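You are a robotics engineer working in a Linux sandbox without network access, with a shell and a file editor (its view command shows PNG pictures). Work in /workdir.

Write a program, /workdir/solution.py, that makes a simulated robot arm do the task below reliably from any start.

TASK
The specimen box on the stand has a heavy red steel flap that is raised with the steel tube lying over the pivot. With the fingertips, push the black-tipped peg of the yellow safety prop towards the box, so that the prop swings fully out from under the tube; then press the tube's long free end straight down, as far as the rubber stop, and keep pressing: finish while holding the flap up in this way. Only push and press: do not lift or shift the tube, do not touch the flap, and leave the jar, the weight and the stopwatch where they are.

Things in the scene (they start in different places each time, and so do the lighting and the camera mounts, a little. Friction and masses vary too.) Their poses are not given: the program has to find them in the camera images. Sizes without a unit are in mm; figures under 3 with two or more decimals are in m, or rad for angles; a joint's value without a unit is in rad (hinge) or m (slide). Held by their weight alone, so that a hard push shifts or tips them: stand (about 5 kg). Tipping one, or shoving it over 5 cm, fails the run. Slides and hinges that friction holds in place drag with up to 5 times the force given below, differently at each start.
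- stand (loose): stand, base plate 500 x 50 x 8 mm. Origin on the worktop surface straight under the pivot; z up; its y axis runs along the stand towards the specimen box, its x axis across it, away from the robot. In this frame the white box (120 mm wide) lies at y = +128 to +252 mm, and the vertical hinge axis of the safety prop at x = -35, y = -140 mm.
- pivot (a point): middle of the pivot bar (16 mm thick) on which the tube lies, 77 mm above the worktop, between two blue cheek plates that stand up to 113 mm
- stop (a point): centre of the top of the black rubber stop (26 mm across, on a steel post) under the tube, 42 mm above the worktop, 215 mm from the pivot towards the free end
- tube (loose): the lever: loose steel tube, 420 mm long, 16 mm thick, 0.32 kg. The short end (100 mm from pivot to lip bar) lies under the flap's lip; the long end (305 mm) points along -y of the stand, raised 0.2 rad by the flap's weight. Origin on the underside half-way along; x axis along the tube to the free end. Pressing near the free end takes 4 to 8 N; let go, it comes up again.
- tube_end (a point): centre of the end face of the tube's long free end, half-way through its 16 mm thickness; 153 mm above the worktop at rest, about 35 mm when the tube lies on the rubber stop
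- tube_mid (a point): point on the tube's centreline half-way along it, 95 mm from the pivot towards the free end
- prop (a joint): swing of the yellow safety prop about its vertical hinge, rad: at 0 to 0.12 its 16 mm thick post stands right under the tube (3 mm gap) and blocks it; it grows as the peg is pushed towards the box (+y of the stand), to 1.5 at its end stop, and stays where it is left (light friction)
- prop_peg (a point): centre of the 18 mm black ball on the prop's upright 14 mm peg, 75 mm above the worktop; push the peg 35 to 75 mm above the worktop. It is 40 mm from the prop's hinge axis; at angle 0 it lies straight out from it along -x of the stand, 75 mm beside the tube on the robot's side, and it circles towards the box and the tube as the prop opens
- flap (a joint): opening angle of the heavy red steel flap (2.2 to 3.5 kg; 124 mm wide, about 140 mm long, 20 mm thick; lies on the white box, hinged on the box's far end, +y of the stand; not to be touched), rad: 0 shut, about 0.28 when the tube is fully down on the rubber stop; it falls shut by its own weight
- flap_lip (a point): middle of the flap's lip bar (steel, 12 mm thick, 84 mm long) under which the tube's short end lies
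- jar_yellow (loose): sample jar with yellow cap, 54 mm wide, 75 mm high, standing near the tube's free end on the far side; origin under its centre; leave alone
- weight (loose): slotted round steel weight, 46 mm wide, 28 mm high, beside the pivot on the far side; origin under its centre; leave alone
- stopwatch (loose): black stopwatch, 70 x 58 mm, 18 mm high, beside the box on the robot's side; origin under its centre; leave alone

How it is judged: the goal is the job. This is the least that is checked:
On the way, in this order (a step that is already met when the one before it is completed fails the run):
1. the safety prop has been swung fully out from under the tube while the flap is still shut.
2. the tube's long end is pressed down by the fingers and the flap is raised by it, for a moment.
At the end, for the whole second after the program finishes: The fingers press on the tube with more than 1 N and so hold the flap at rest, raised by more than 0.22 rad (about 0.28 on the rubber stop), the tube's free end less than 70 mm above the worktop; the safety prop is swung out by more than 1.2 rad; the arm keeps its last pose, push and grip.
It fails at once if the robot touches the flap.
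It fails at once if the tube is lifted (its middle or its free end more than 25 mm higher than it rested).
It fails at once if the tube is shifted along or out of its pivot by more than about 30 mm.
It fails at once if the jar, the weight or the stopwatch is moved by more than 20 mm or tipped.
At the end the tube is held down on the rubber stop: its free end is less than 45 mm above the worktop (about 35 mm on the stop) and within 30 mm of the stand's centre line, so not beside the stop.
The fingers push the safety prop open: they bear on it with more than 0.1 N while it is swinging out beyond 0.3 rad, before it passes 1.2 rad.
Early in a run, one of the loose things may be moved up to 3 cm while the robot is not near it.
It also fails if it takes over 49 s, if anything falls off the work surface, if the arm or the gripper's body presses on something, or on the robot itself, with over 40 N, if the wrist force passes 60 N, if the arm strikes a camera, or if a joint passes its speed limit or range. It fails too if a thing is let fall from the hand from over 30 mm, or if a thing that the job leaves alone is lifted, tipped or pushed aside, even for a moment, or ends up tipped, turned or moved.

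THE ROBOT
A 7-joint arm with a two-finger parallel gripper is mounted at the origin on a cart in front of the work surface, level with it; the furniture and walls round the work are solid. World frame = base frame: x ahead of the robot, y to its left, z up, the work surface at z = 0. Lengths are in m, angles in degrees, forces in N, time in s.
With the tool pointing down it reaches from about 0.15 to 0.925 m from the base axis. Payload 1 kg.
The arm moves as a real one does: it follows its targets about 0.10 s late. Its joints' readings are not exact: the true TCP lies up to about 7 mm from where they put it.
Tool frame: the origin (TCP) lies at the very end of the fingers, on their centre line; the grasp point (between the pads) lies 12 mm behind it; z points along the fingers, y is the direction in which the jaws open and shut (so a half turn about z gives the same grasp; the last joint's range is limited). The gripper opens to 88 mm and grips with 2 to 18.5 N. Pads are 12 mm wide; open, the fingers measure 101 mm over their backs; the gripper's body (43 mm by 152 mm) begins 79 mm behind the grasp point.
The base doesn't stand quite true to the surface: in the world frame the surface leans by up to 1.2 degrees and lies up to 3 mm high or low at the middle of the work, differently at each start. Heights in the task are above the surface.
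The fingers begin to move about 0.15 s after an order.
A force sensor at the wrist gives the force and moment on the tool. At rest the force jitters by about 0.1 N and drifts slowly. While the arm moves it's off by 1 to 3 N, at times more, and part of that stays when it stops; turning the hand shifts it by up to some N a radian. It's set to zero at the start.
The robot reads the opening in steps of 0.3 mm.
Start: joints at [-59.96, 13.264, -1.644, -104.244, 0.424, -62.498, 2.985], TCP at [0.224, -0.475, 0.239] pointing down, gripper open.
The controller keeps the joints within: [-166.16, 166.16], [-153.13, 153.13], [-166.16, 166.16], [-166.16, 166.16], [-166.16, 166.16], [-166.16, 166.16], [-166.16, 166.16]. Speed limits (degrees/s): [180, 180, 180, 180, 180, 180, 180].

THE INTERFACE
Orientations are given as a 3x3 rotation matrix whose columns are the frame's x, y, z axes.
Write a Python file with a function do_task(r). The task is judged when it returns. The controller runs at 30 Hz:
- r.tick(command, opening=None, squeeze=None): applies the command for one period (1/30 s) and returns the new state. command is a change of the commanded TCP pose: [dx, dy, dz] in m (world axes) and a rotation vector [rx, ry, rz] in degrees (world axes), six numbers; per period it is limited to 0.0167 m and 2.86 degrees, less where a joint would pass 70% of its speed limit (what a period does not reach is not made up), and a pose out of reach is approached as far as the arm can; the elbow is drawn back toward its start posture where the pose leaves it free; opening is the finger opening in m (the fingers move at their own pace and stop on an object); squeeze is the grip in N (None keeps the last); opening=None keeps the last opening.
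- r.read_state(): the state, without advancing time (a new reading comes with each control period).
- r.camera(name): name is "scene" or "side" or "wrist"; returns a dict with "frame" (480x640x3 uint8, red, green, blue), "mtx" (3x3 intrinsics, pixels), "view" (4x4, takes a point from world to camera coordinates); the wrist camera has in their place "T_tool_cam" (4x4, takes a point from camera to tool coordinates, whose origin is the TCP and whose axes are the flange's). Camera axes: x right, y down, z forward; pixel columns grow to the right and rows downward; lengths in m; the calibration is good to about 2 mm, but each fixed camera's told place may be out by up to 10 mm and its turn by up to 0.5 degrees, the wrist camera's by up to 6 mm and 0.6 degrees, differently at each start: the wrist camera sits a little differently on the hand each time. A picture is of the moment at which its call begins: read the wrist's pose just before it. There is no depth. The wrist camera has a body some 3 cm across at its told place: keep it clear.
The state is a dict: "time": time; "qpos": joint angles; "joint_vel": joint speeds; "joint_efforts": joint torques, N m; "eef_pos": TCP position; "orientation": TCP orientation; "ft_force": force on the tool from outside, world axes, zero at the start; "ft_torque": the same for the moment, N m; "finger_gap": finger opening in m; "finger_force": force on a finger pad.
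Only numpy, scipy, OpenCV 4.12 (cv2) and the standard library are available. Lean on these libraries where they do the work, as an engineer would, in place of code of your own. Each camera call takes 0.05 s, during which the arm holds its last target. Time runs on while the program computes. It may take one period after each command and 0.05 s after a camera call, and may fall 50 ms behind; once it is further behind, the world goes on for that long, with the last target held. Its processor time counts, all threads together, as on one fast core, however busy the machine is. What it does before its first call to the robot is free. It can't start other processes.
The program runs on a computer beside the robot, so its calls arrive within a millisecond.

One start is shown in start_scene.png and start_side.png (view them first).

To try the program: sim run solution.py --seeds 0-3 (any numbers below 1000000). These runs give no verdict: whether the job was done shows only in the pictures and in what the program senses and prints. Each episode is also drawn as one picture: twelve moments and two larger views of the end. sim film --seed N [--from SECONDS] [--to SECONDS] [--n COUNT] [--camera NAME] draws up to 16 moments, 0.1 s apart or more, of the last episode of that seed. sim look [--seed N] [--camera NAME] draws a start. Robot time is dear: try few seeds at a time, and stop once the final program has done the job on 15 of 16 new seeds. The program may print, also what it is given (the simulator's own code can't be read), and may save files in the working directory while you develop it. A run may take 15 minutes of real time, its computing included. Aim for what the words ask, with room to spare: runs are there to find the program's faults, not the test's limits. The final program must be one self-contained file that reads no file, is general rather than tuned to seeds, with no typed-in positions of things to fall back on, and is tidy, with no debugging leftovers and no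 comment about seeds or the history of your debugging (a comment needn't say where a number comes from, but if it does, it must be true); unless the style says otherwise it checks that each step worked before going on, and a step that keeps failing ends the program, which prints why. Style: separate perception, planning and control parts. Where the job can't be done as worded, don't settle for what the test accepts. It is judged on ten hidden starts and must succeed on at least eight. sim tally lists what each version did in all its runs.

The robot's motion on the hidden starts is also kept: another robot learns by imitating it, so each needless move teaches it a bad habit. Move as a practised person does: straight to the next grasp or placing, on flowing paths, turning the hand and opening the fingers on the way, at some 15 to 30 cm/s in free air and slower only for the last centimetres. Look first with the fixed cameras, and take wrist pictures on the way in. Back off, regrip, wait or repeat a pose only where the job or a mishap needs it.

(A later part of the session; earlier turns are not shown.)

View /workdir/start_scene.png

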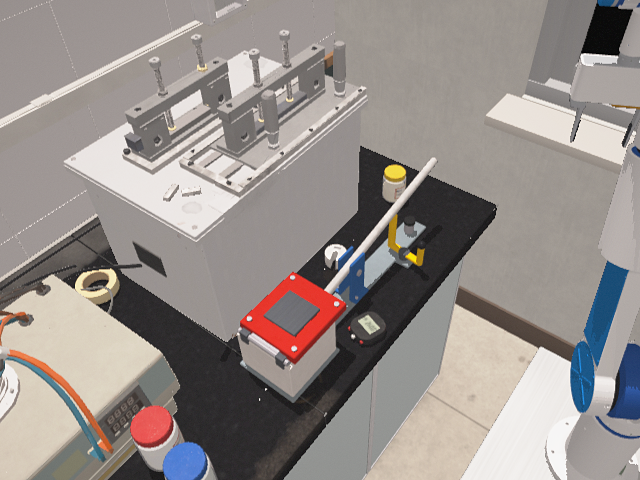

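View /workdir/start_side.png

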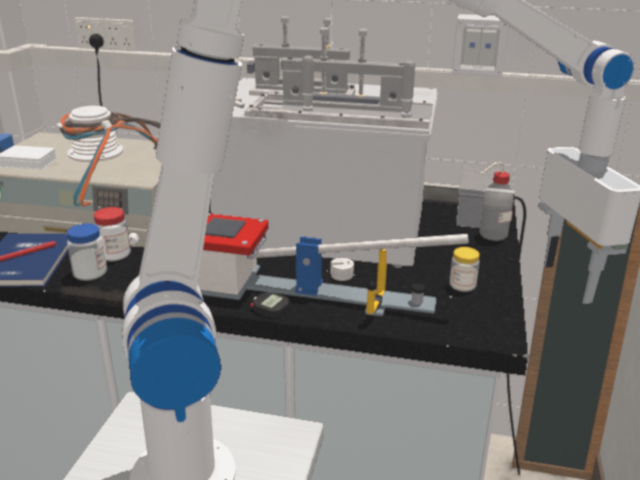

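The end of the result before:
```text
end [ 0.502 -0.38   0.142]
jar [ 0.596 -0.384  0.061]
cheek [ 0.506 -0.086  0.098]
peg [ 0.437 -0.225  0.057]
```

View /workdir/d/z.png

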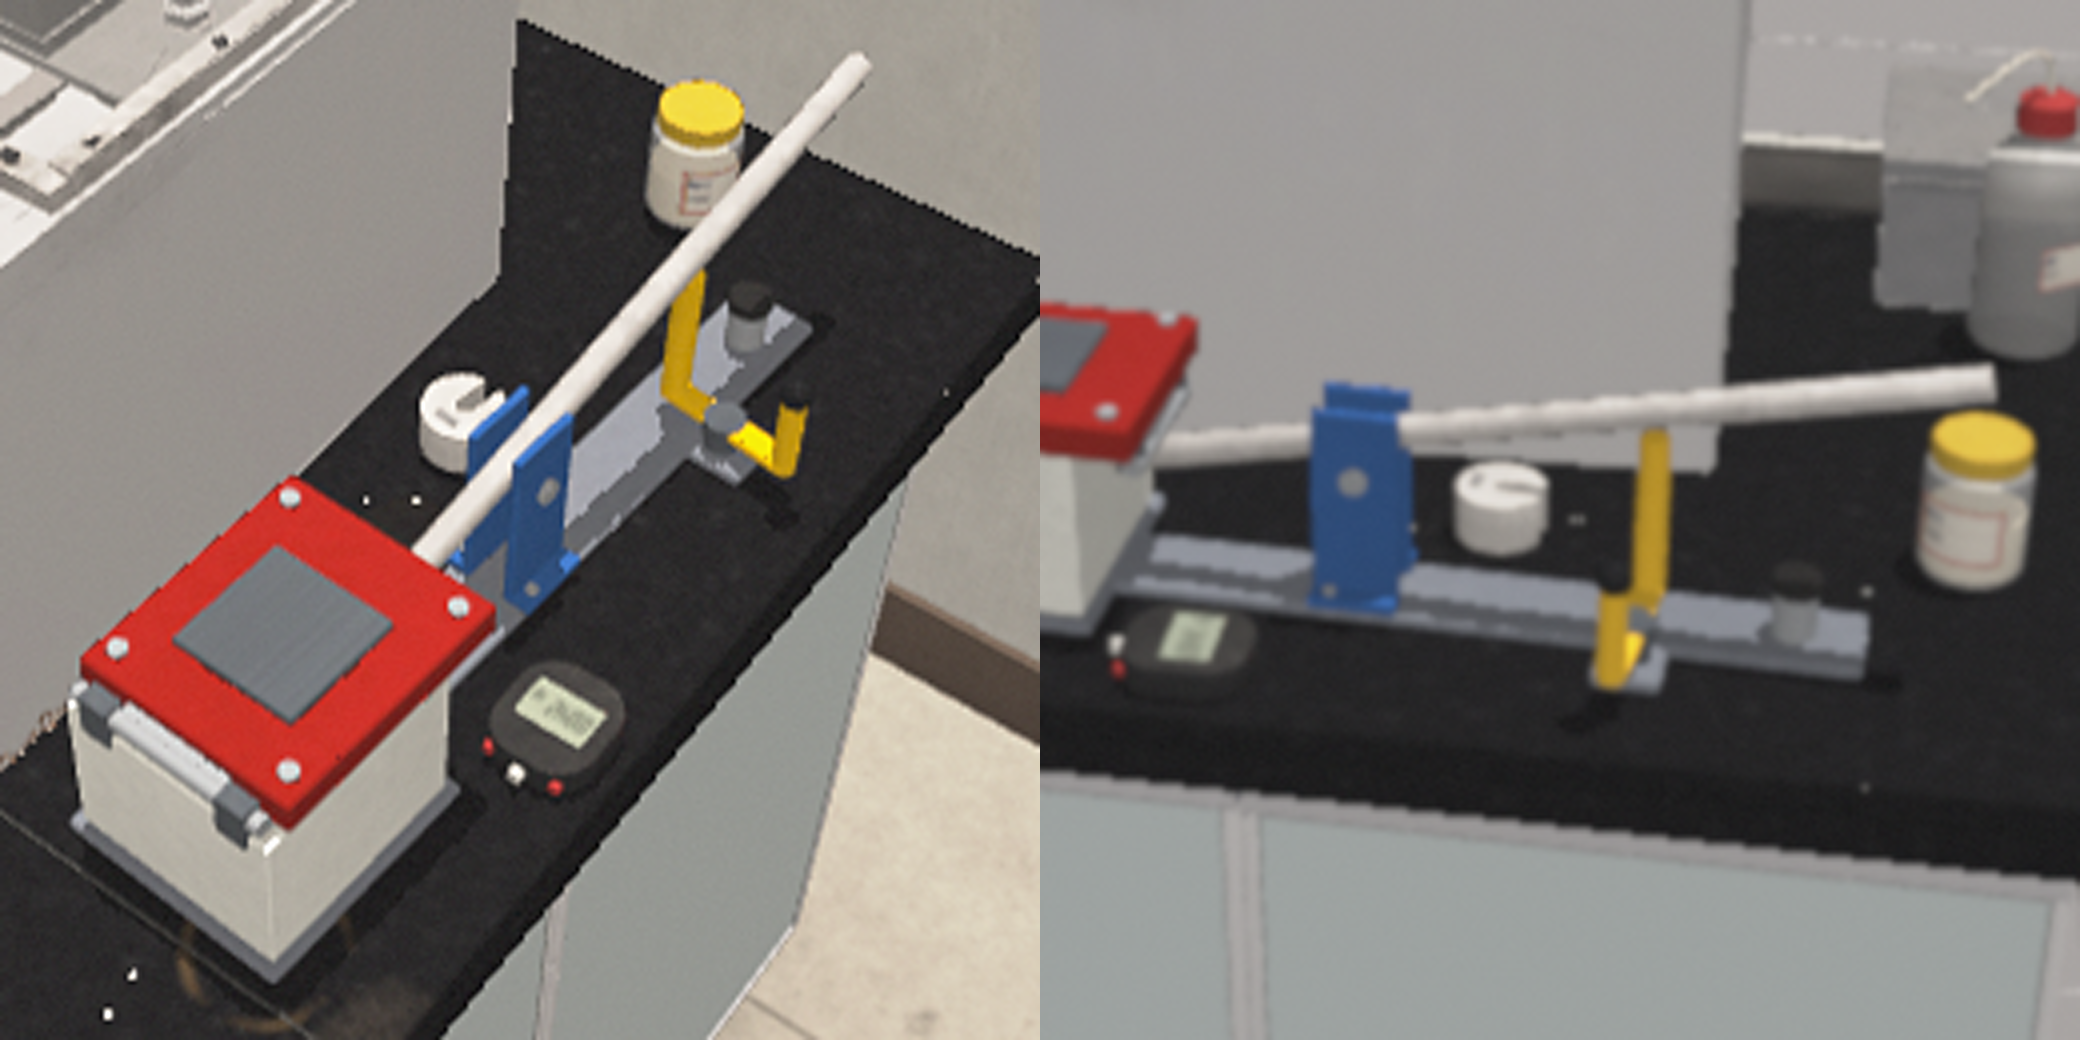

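```bash
cd /workdir; cat > grab2.py <<'E'
import numpy as np, cv2, pickle
from scipy.spatial.transform import Rotation as Ro
def do_task(r):
    s=r.read_state(); st={'p':s['eef_pos'].copy(),'R':s['orientation'].copy()}
    out=[];log=[]
    def snap():
        s=r.read_state(); d={'s':s,'wrist':r.camera('wrist')}
        d['scene']=r.camera('scene');d['side']=r.camera('side');out.append(d)
    def go(p,yaw,T,op=None):
        R=Ro.from_euler('z',yaw,degrees=True).as_matrix()@np.array([[0,-1,0],[-1,0,0],[0,0,-1.]])
        rv=Ro.from_matrix(R@st['R'].T).as_rotvec(degrees=True); dp=np.array(p)-st['p']
        n=int(T*30);u=np.linspace(0,1,n+1);u=u*u*(3-2*u)
        for k,a in enumerate(np.diff(u)):
            s=r.tick(np.r_[dp*a,rv*a],opening=op);log.append(np.r_[s['time'],st['p']+dp*u[k+1],s['eef_pos'],s['ft_force'],s['finger_gap']])
        st['p']=np.array(p);st['R']=R
        for k in range(12):
            s=r.tick(np.zeros(6));log.append(np.r_[s['time'],st['p'],s['eef_pos'],s['ft_force'],s['finger_gap']])
        snap()
    snap()
    go((0.33,-0.37,0.23),15,1.2,0.088)
    go((0.40,-0.29,0.20),0,1,0.008)
    go((0.425,-0.255,0.14),0,1,0.008)
    go((0.425,-0.255,0.10),0,1,0.0)
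    go((0.425,-0.255,0.10),40,1,0.0)
    go((0.45,-0.25,0.2),0,1,0.008)
    go((0.503,-0.355,0.19),0,1,0.008)
    go((0.40,-0.355,0.2),-75,1.5,0.008)
    pickle.dump((out,np.array(log)),open('/workdir/d/w1.pkl','wb'))
E
sim run grab2.py --seeds 1; cat > m3.py <<'E'
import pickle,cv2,numpy as np
o,l=pickle.load(open('d/w1.pkl','rb'))
ims=[d['wrist']['frame'][...,::-1] for d in o]
cv2.imwrite('d/w.png',np.vstack([np.hstack(ims[i:i+3]) for i in (0,3,6)]))
ims=[cv2.resize(o[i][n]['frame'][40:320,300:560,::-1],None,fx=2,fy=2,interpolation=cv2.INTER_CUBIC) for n in('scene','side') for i in (4,5,7,8)]
cv2.imwrite('d/z.png',np.vstack([np.hstack(ims[:4]),np.hstack(ims[4:])]))
np.set_printoptions(precision=4,suppress=True,linewidth=200);print(l[:100:3])
E
python3 m3.py
```

View /workdir/d/w.png

View /workdir/d/z.png

```text
seed 1: ran (14.55 s)
  peaks (forces smoothed over 0.04 s; joint_speed as a share of its limit): {'wrist_N': 0.3, 'joint_speed': 0.35}
seed 1 drawn, picture: /workdir/pics/film_9_1.png
1 run
[[ 0.1833  0.2241 -0.4741  0.2381  0.2238 -0.4743  0.2381  0.0553  0.0601  0.0484  0.0882]
 [ 0.2833  0.2275 -0.4708  0.2378  0.2242 -0.4741  0.2384  0.1846 -0.11    0.2005  0.0882]
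 [ 0.3833  0.2343 -0.464   0.2373  0.2272 -0.4715  0.2384 -0.9024 -0.6603 -0.0971  0.0879]
 [ 0.4833  0.2438 -0.4547  0.2366  0.2342 -0.4645  0.2378  0.234   0.8841  0.4665  0.0879]
 [ 0.5833  0.2554 -0.4433  0.2357  0.244  -0.4549  0.2371  0.2924  1.9121  0.5802  0.0879]
 [ 0.6833  0.2681 -0.4308  0.2347  0.2556 -0.4436  0.2362 -0.2167  0.5805 -1.1274  0.0879]
 [ 0.7833  0.2813 -0.4178  0.2337  0.2684 -0.4311  0.2353  0.0455  0.149  -1.1043  0.0879]
 [ 0.8833  0.2943 -0.4051  0.2327  0.2816 -0.4182  0.2343 -0.6625  0.0712 -0.0481  0.0879]
 [ 0.9833  0.3063 -0.3933  0.2318  0.2946 -0.4054  0.2334  0.5491 -0.3224  0.0479  0.0879]
 [ 1.0833  0.3166 -0.3832  0.231   0.3065 -0.3937  0.2325 -1.1651  0.3666  0.5818  0.0879]
 [ 1.1833  0.3244 -0.3755  0.2304  0.3167 -0.3836  0.2317 -1.1403  0.0195 -0.559   0.0879]
 [ 1.2833  0.3291 -0.3709  0.2301  0.3244 -0.3761  0.2311  0.3535  0.6469  0.3411  0.0879]
 [ 1.3833  0.33   -0.37    0.23    0.3289 -0.3717  0.2307  0.5445  0.4692  0.5009  0.0879]
 [ 1.4833  0.33   -0.37    0.23    0.3306 -0.3702  0.2307  0.1261  0.0422  0.2591  0.0879]
 [ 1.5833  0.33   -0.37    0.23    0.3309 -0.3699  0.2307 -0.1562  0.1492 -0.0487  0.0879]
 [ 1.6833  0.33   -0.37    0.23    0.3303 -0.3701  0.2307 -0.1583 -0.0591  0.0622  0.0879]
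 [ 1.9333  0.3302 -0.3697  0.2299  0.3298 -0.3701  0.2305  0.1068 -0.0763 -0.081   0.0879]
 [ 2.0333  0.3334 -0.3661  0.2285  0.3306 -0.3697  0.2302 -0.2045  0.2081  0.1287  0.0879]
 [ 2.1333  0.3397 -0.359   0.2259  0.3346 -0.3668  0.2294 -1.2648  0.9127 -0.1441  0.0792]
 [ 2.2333  0.3481 -0.3493  0.2222  0.3403 -0.3601  0.2268  1.6775  0.4218 -0.5059  0.0618]
 [ 2.3333  0.358  -0.338   0.218   0.3482 -0.3507  0.2231 -0.2022 -0.226   0.5256  0.0432]
 [ 2.4333  0.3685 -0.326   0.2135  0.3582 -0.3394  0.2189 -1.0175 -1.4588  0.0451  0.0243]
 [ 2.5333  0.3787 -0.3144  0.2091  0.3686 -0.3275  0.2145 -0.8091  1.2128  0.345   0.0105]
 [ 2.6333  0.3877 -0.304   0.2053  0.3788 -0.3159  0.2102  0.1318  0.2483  0.7398  0.0084]
 [ 2.7333  0.3948 -0.2959  0.2022  0.3878 -0.3056  0.2063 -0.5564 -0.5414  0.8346  0.0081]
 [ 2.8333  0.3991 -0.291   0.2004  0.3948 -0.2976  0.2033  0.0783 -0.0271  0.3501  0.0081]
 [ 2.9333  0.4    -0.29    0.2     0.399  -0.2927  0.2015 -0.7721  0.0326  0.4955  0.0081]
 [ 3.0333  0.4    -0.29    0.2     0.4006 -0.2906  0.2008 -0.033  -0.0243  0.1175  0.0081]
 [ 3.1333  0.4    -0.29    0.2     0.4008 -0.2902  0.2007 -0.6424  0.0219  0.4738  0.0081]
 [ 3.2333  0.4    -0.29    0.2     0.4004 -0.2905  0.2005 -0.0794  0.1121 -0.1431  0.0081]
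 [ 3.4833  0.4001 -0.2899  0.1998  0.4    -0.2904  0.2002 -0.2589  0.1433  0.1408  0.0081]
 [ 3.5833  0.4012 -0.2883  0.1971  0.4005 -0.2903  0.1999 -0.555  -0.0343 -0.3923  0.0081]
 [ 3.6833  0.4034 -0.2852  0.1917  0.4021 -0.289   0.1974 -0.6716 -0.1208 -0.7296  0.0081]
 [ 3.7833  0.4065 -0.2809  0.1844  0.4041 -0.2856  0.1918  0.141   0.7493  0.19    0.0081]]
```

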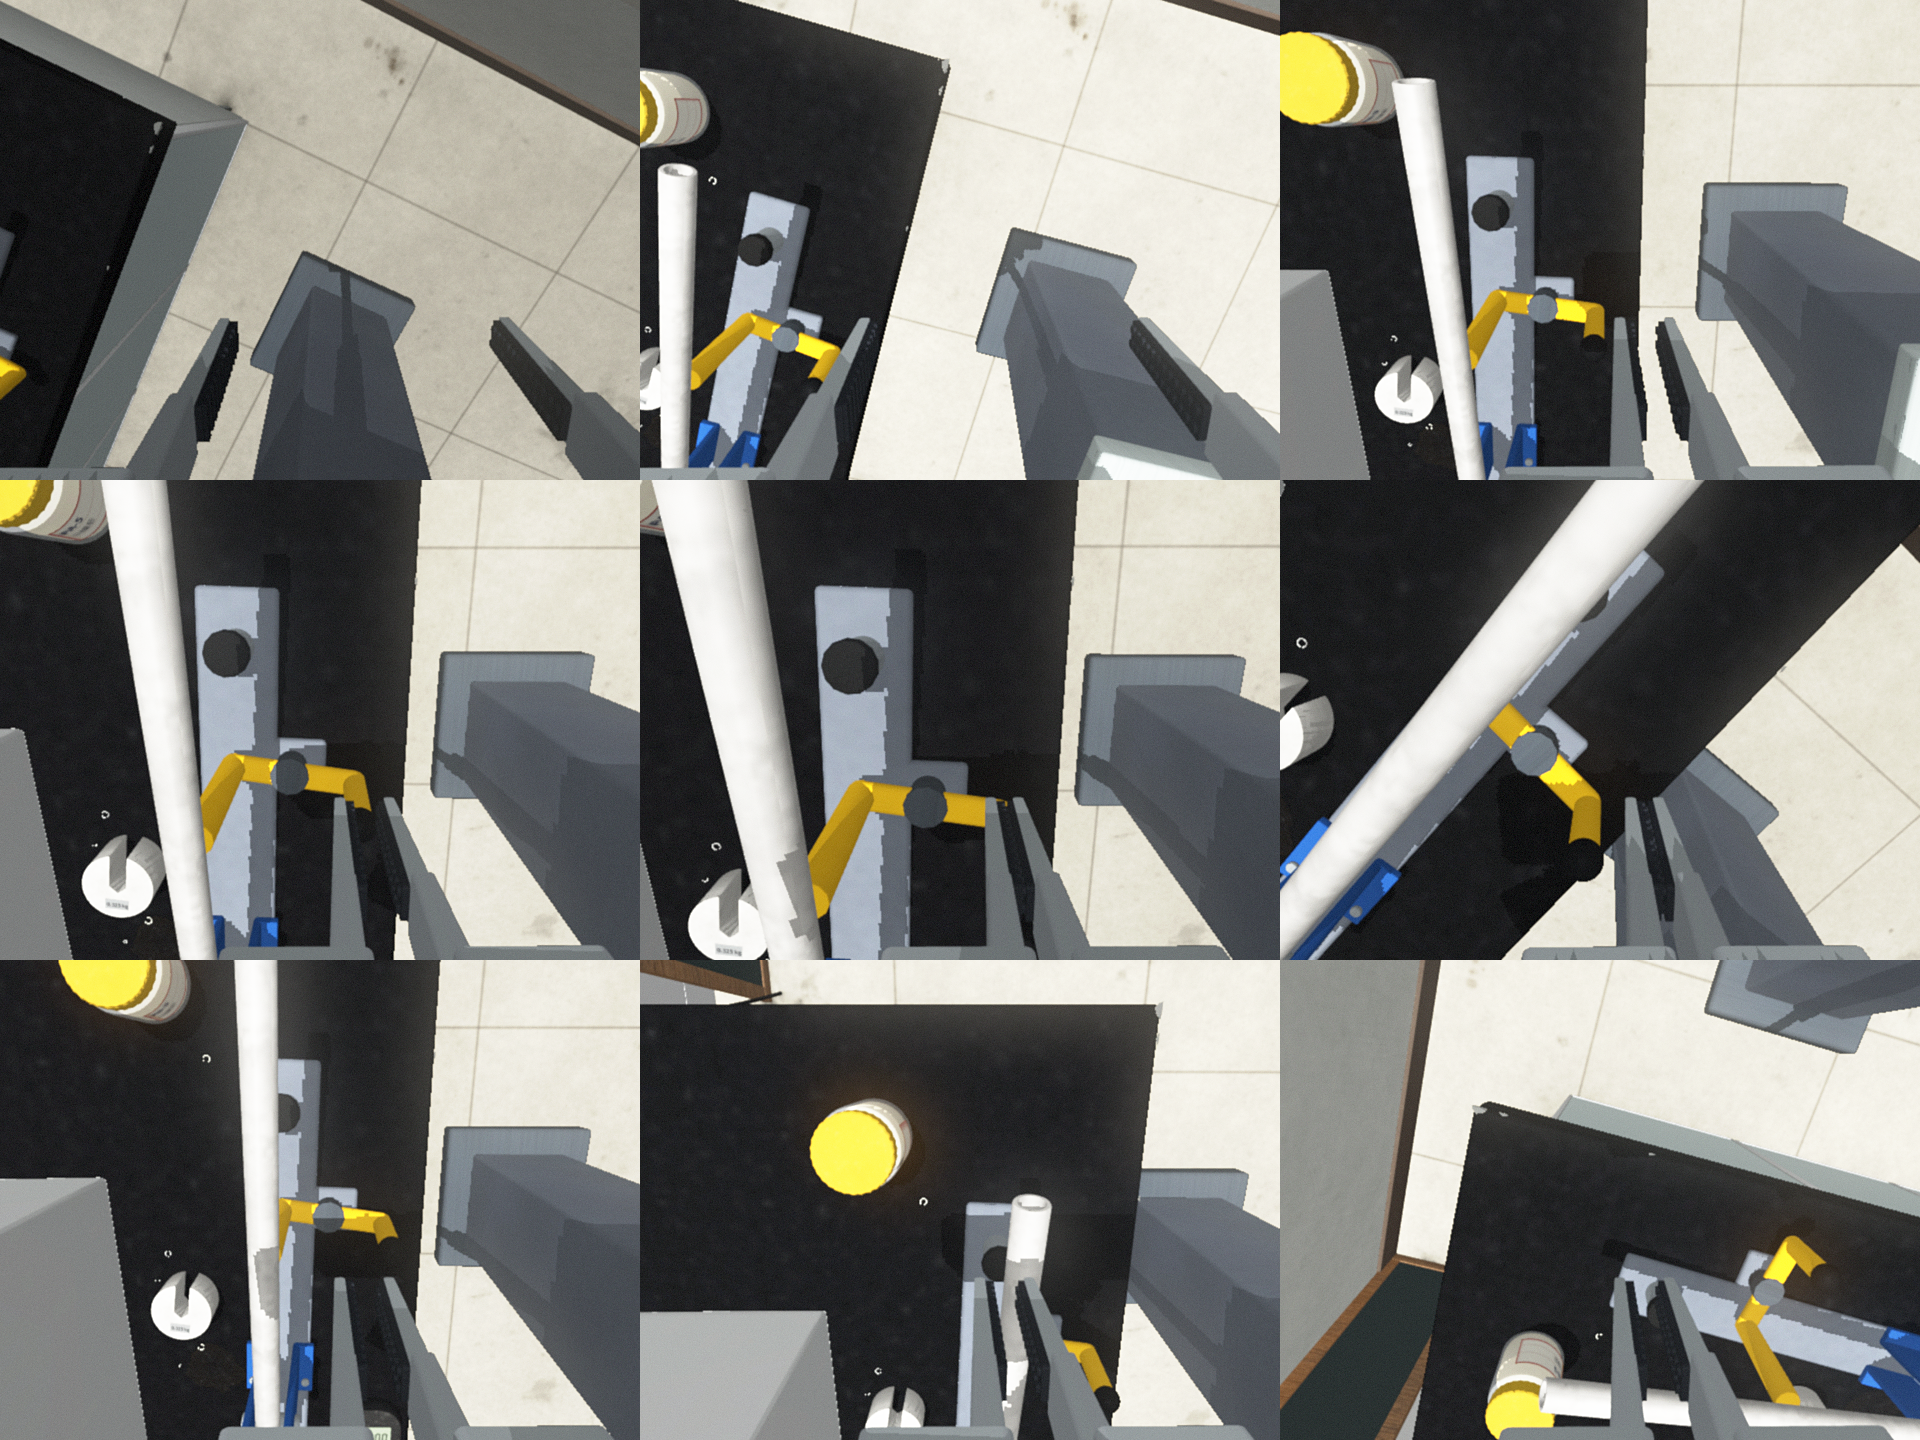

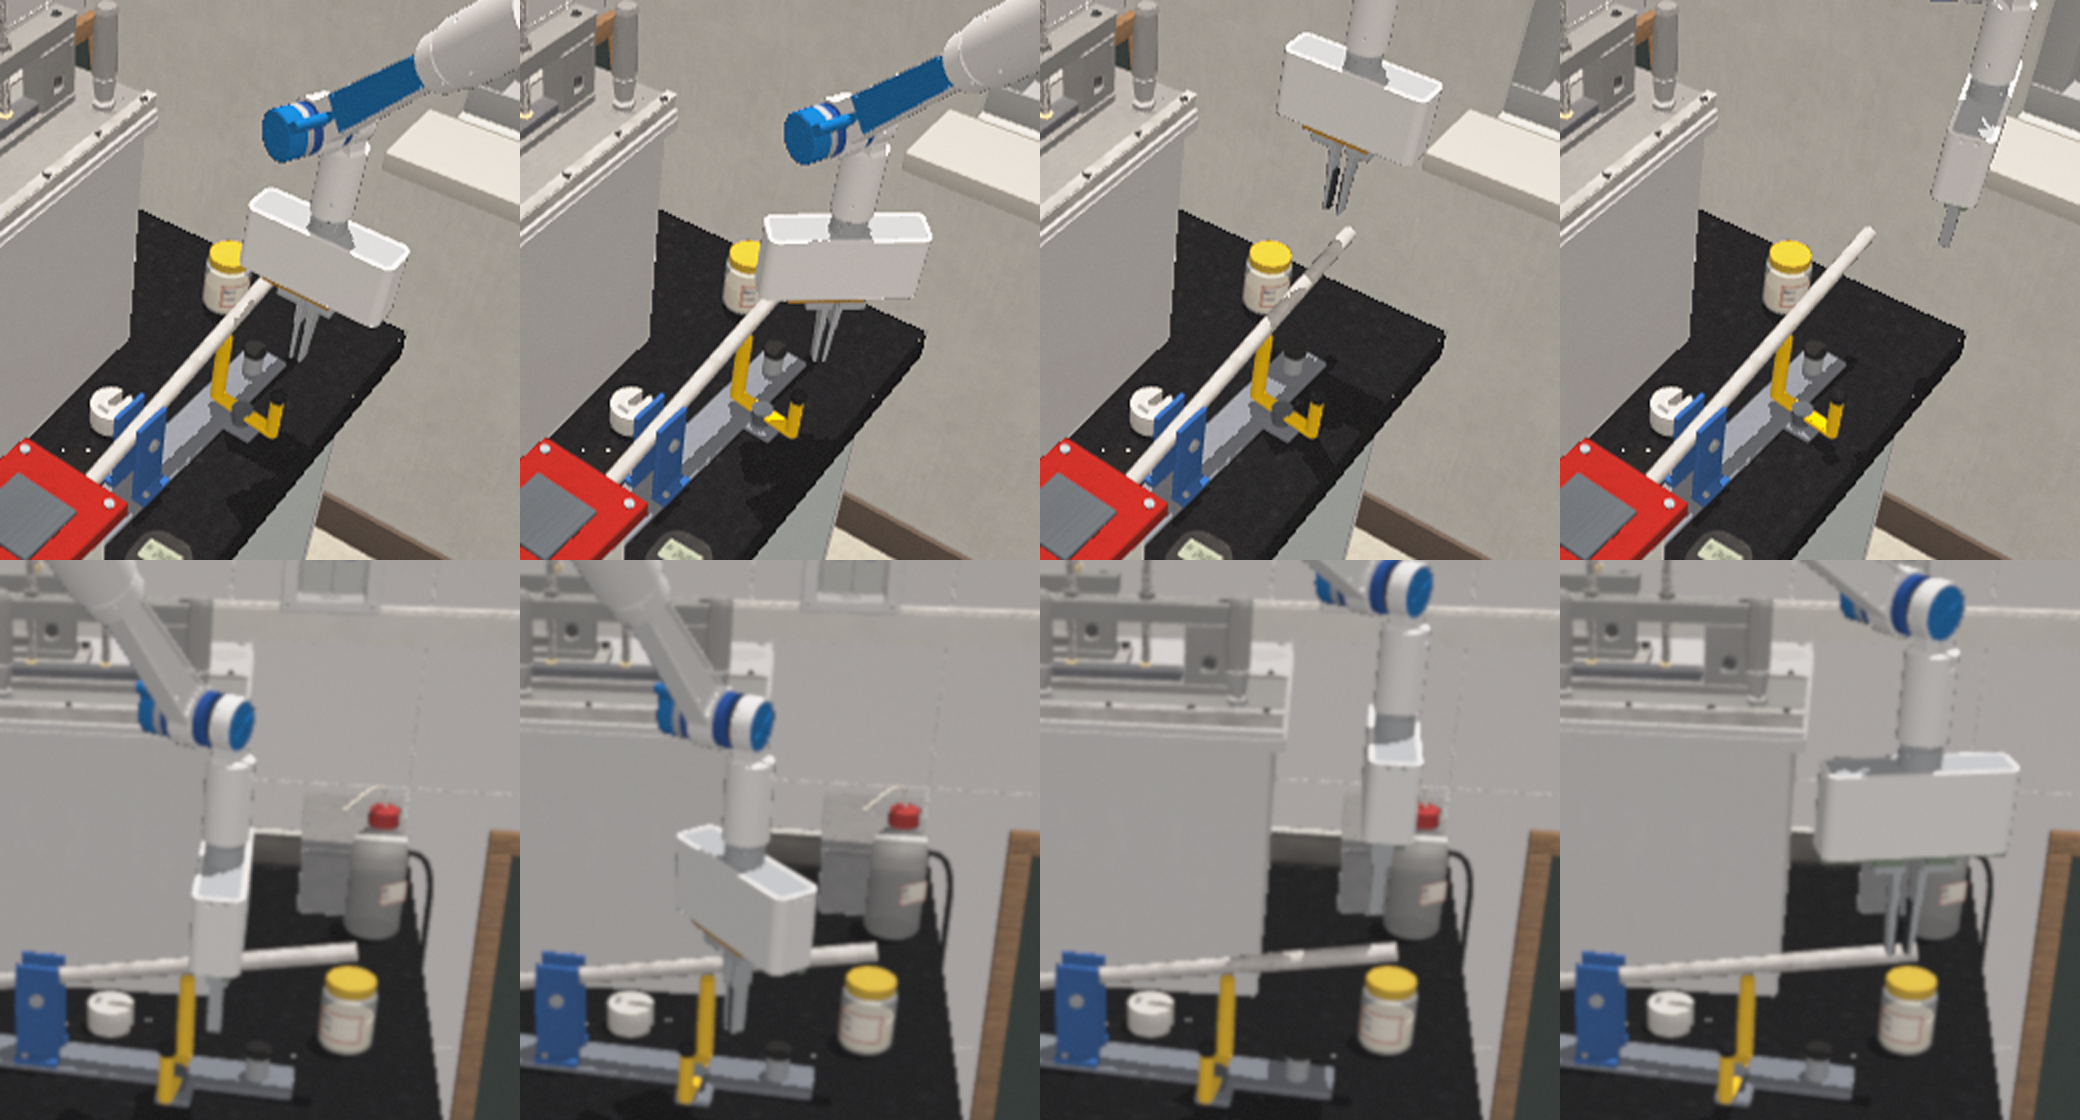

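```bash
cd /workdir; cat > m4.py <<'E'
import pickle,cv2,numpy as np
o,l=pickle.load(open('d/w1.pkl','rb'))
ims=[pickle.load(open(f'd/g{k}.pkl','rb'))['wrist']['frame'][290:480,120:640,::-1] for k in range(8)]
g=lambda a:cv2.resize((255*(a/255.)**.6).astype('u1'),None,fx=2,fy=2,interpolation=cv2.INTER_CUBIC)
cv2.imwrite('d/w.png',np.vstack([np.hstack([g(a) for a in ims[i:i+2]]) for i in (0,2,4,6)]))
g=lambda a:cv2.resize((255*(a/255.)**.6).astype('u1'),None,fx=5,fy=5,interpolation=cv2.INTER_CUBIC)
cv2.imwrite('d/z.png',np.hstack([g(o[i]['wrist']['frame'][290:480,310:450,::-1]) for i in (2,5,7)]))
E
python3 m4.py
```

View /workdir/d/w.png

View /workdir/d/z.png

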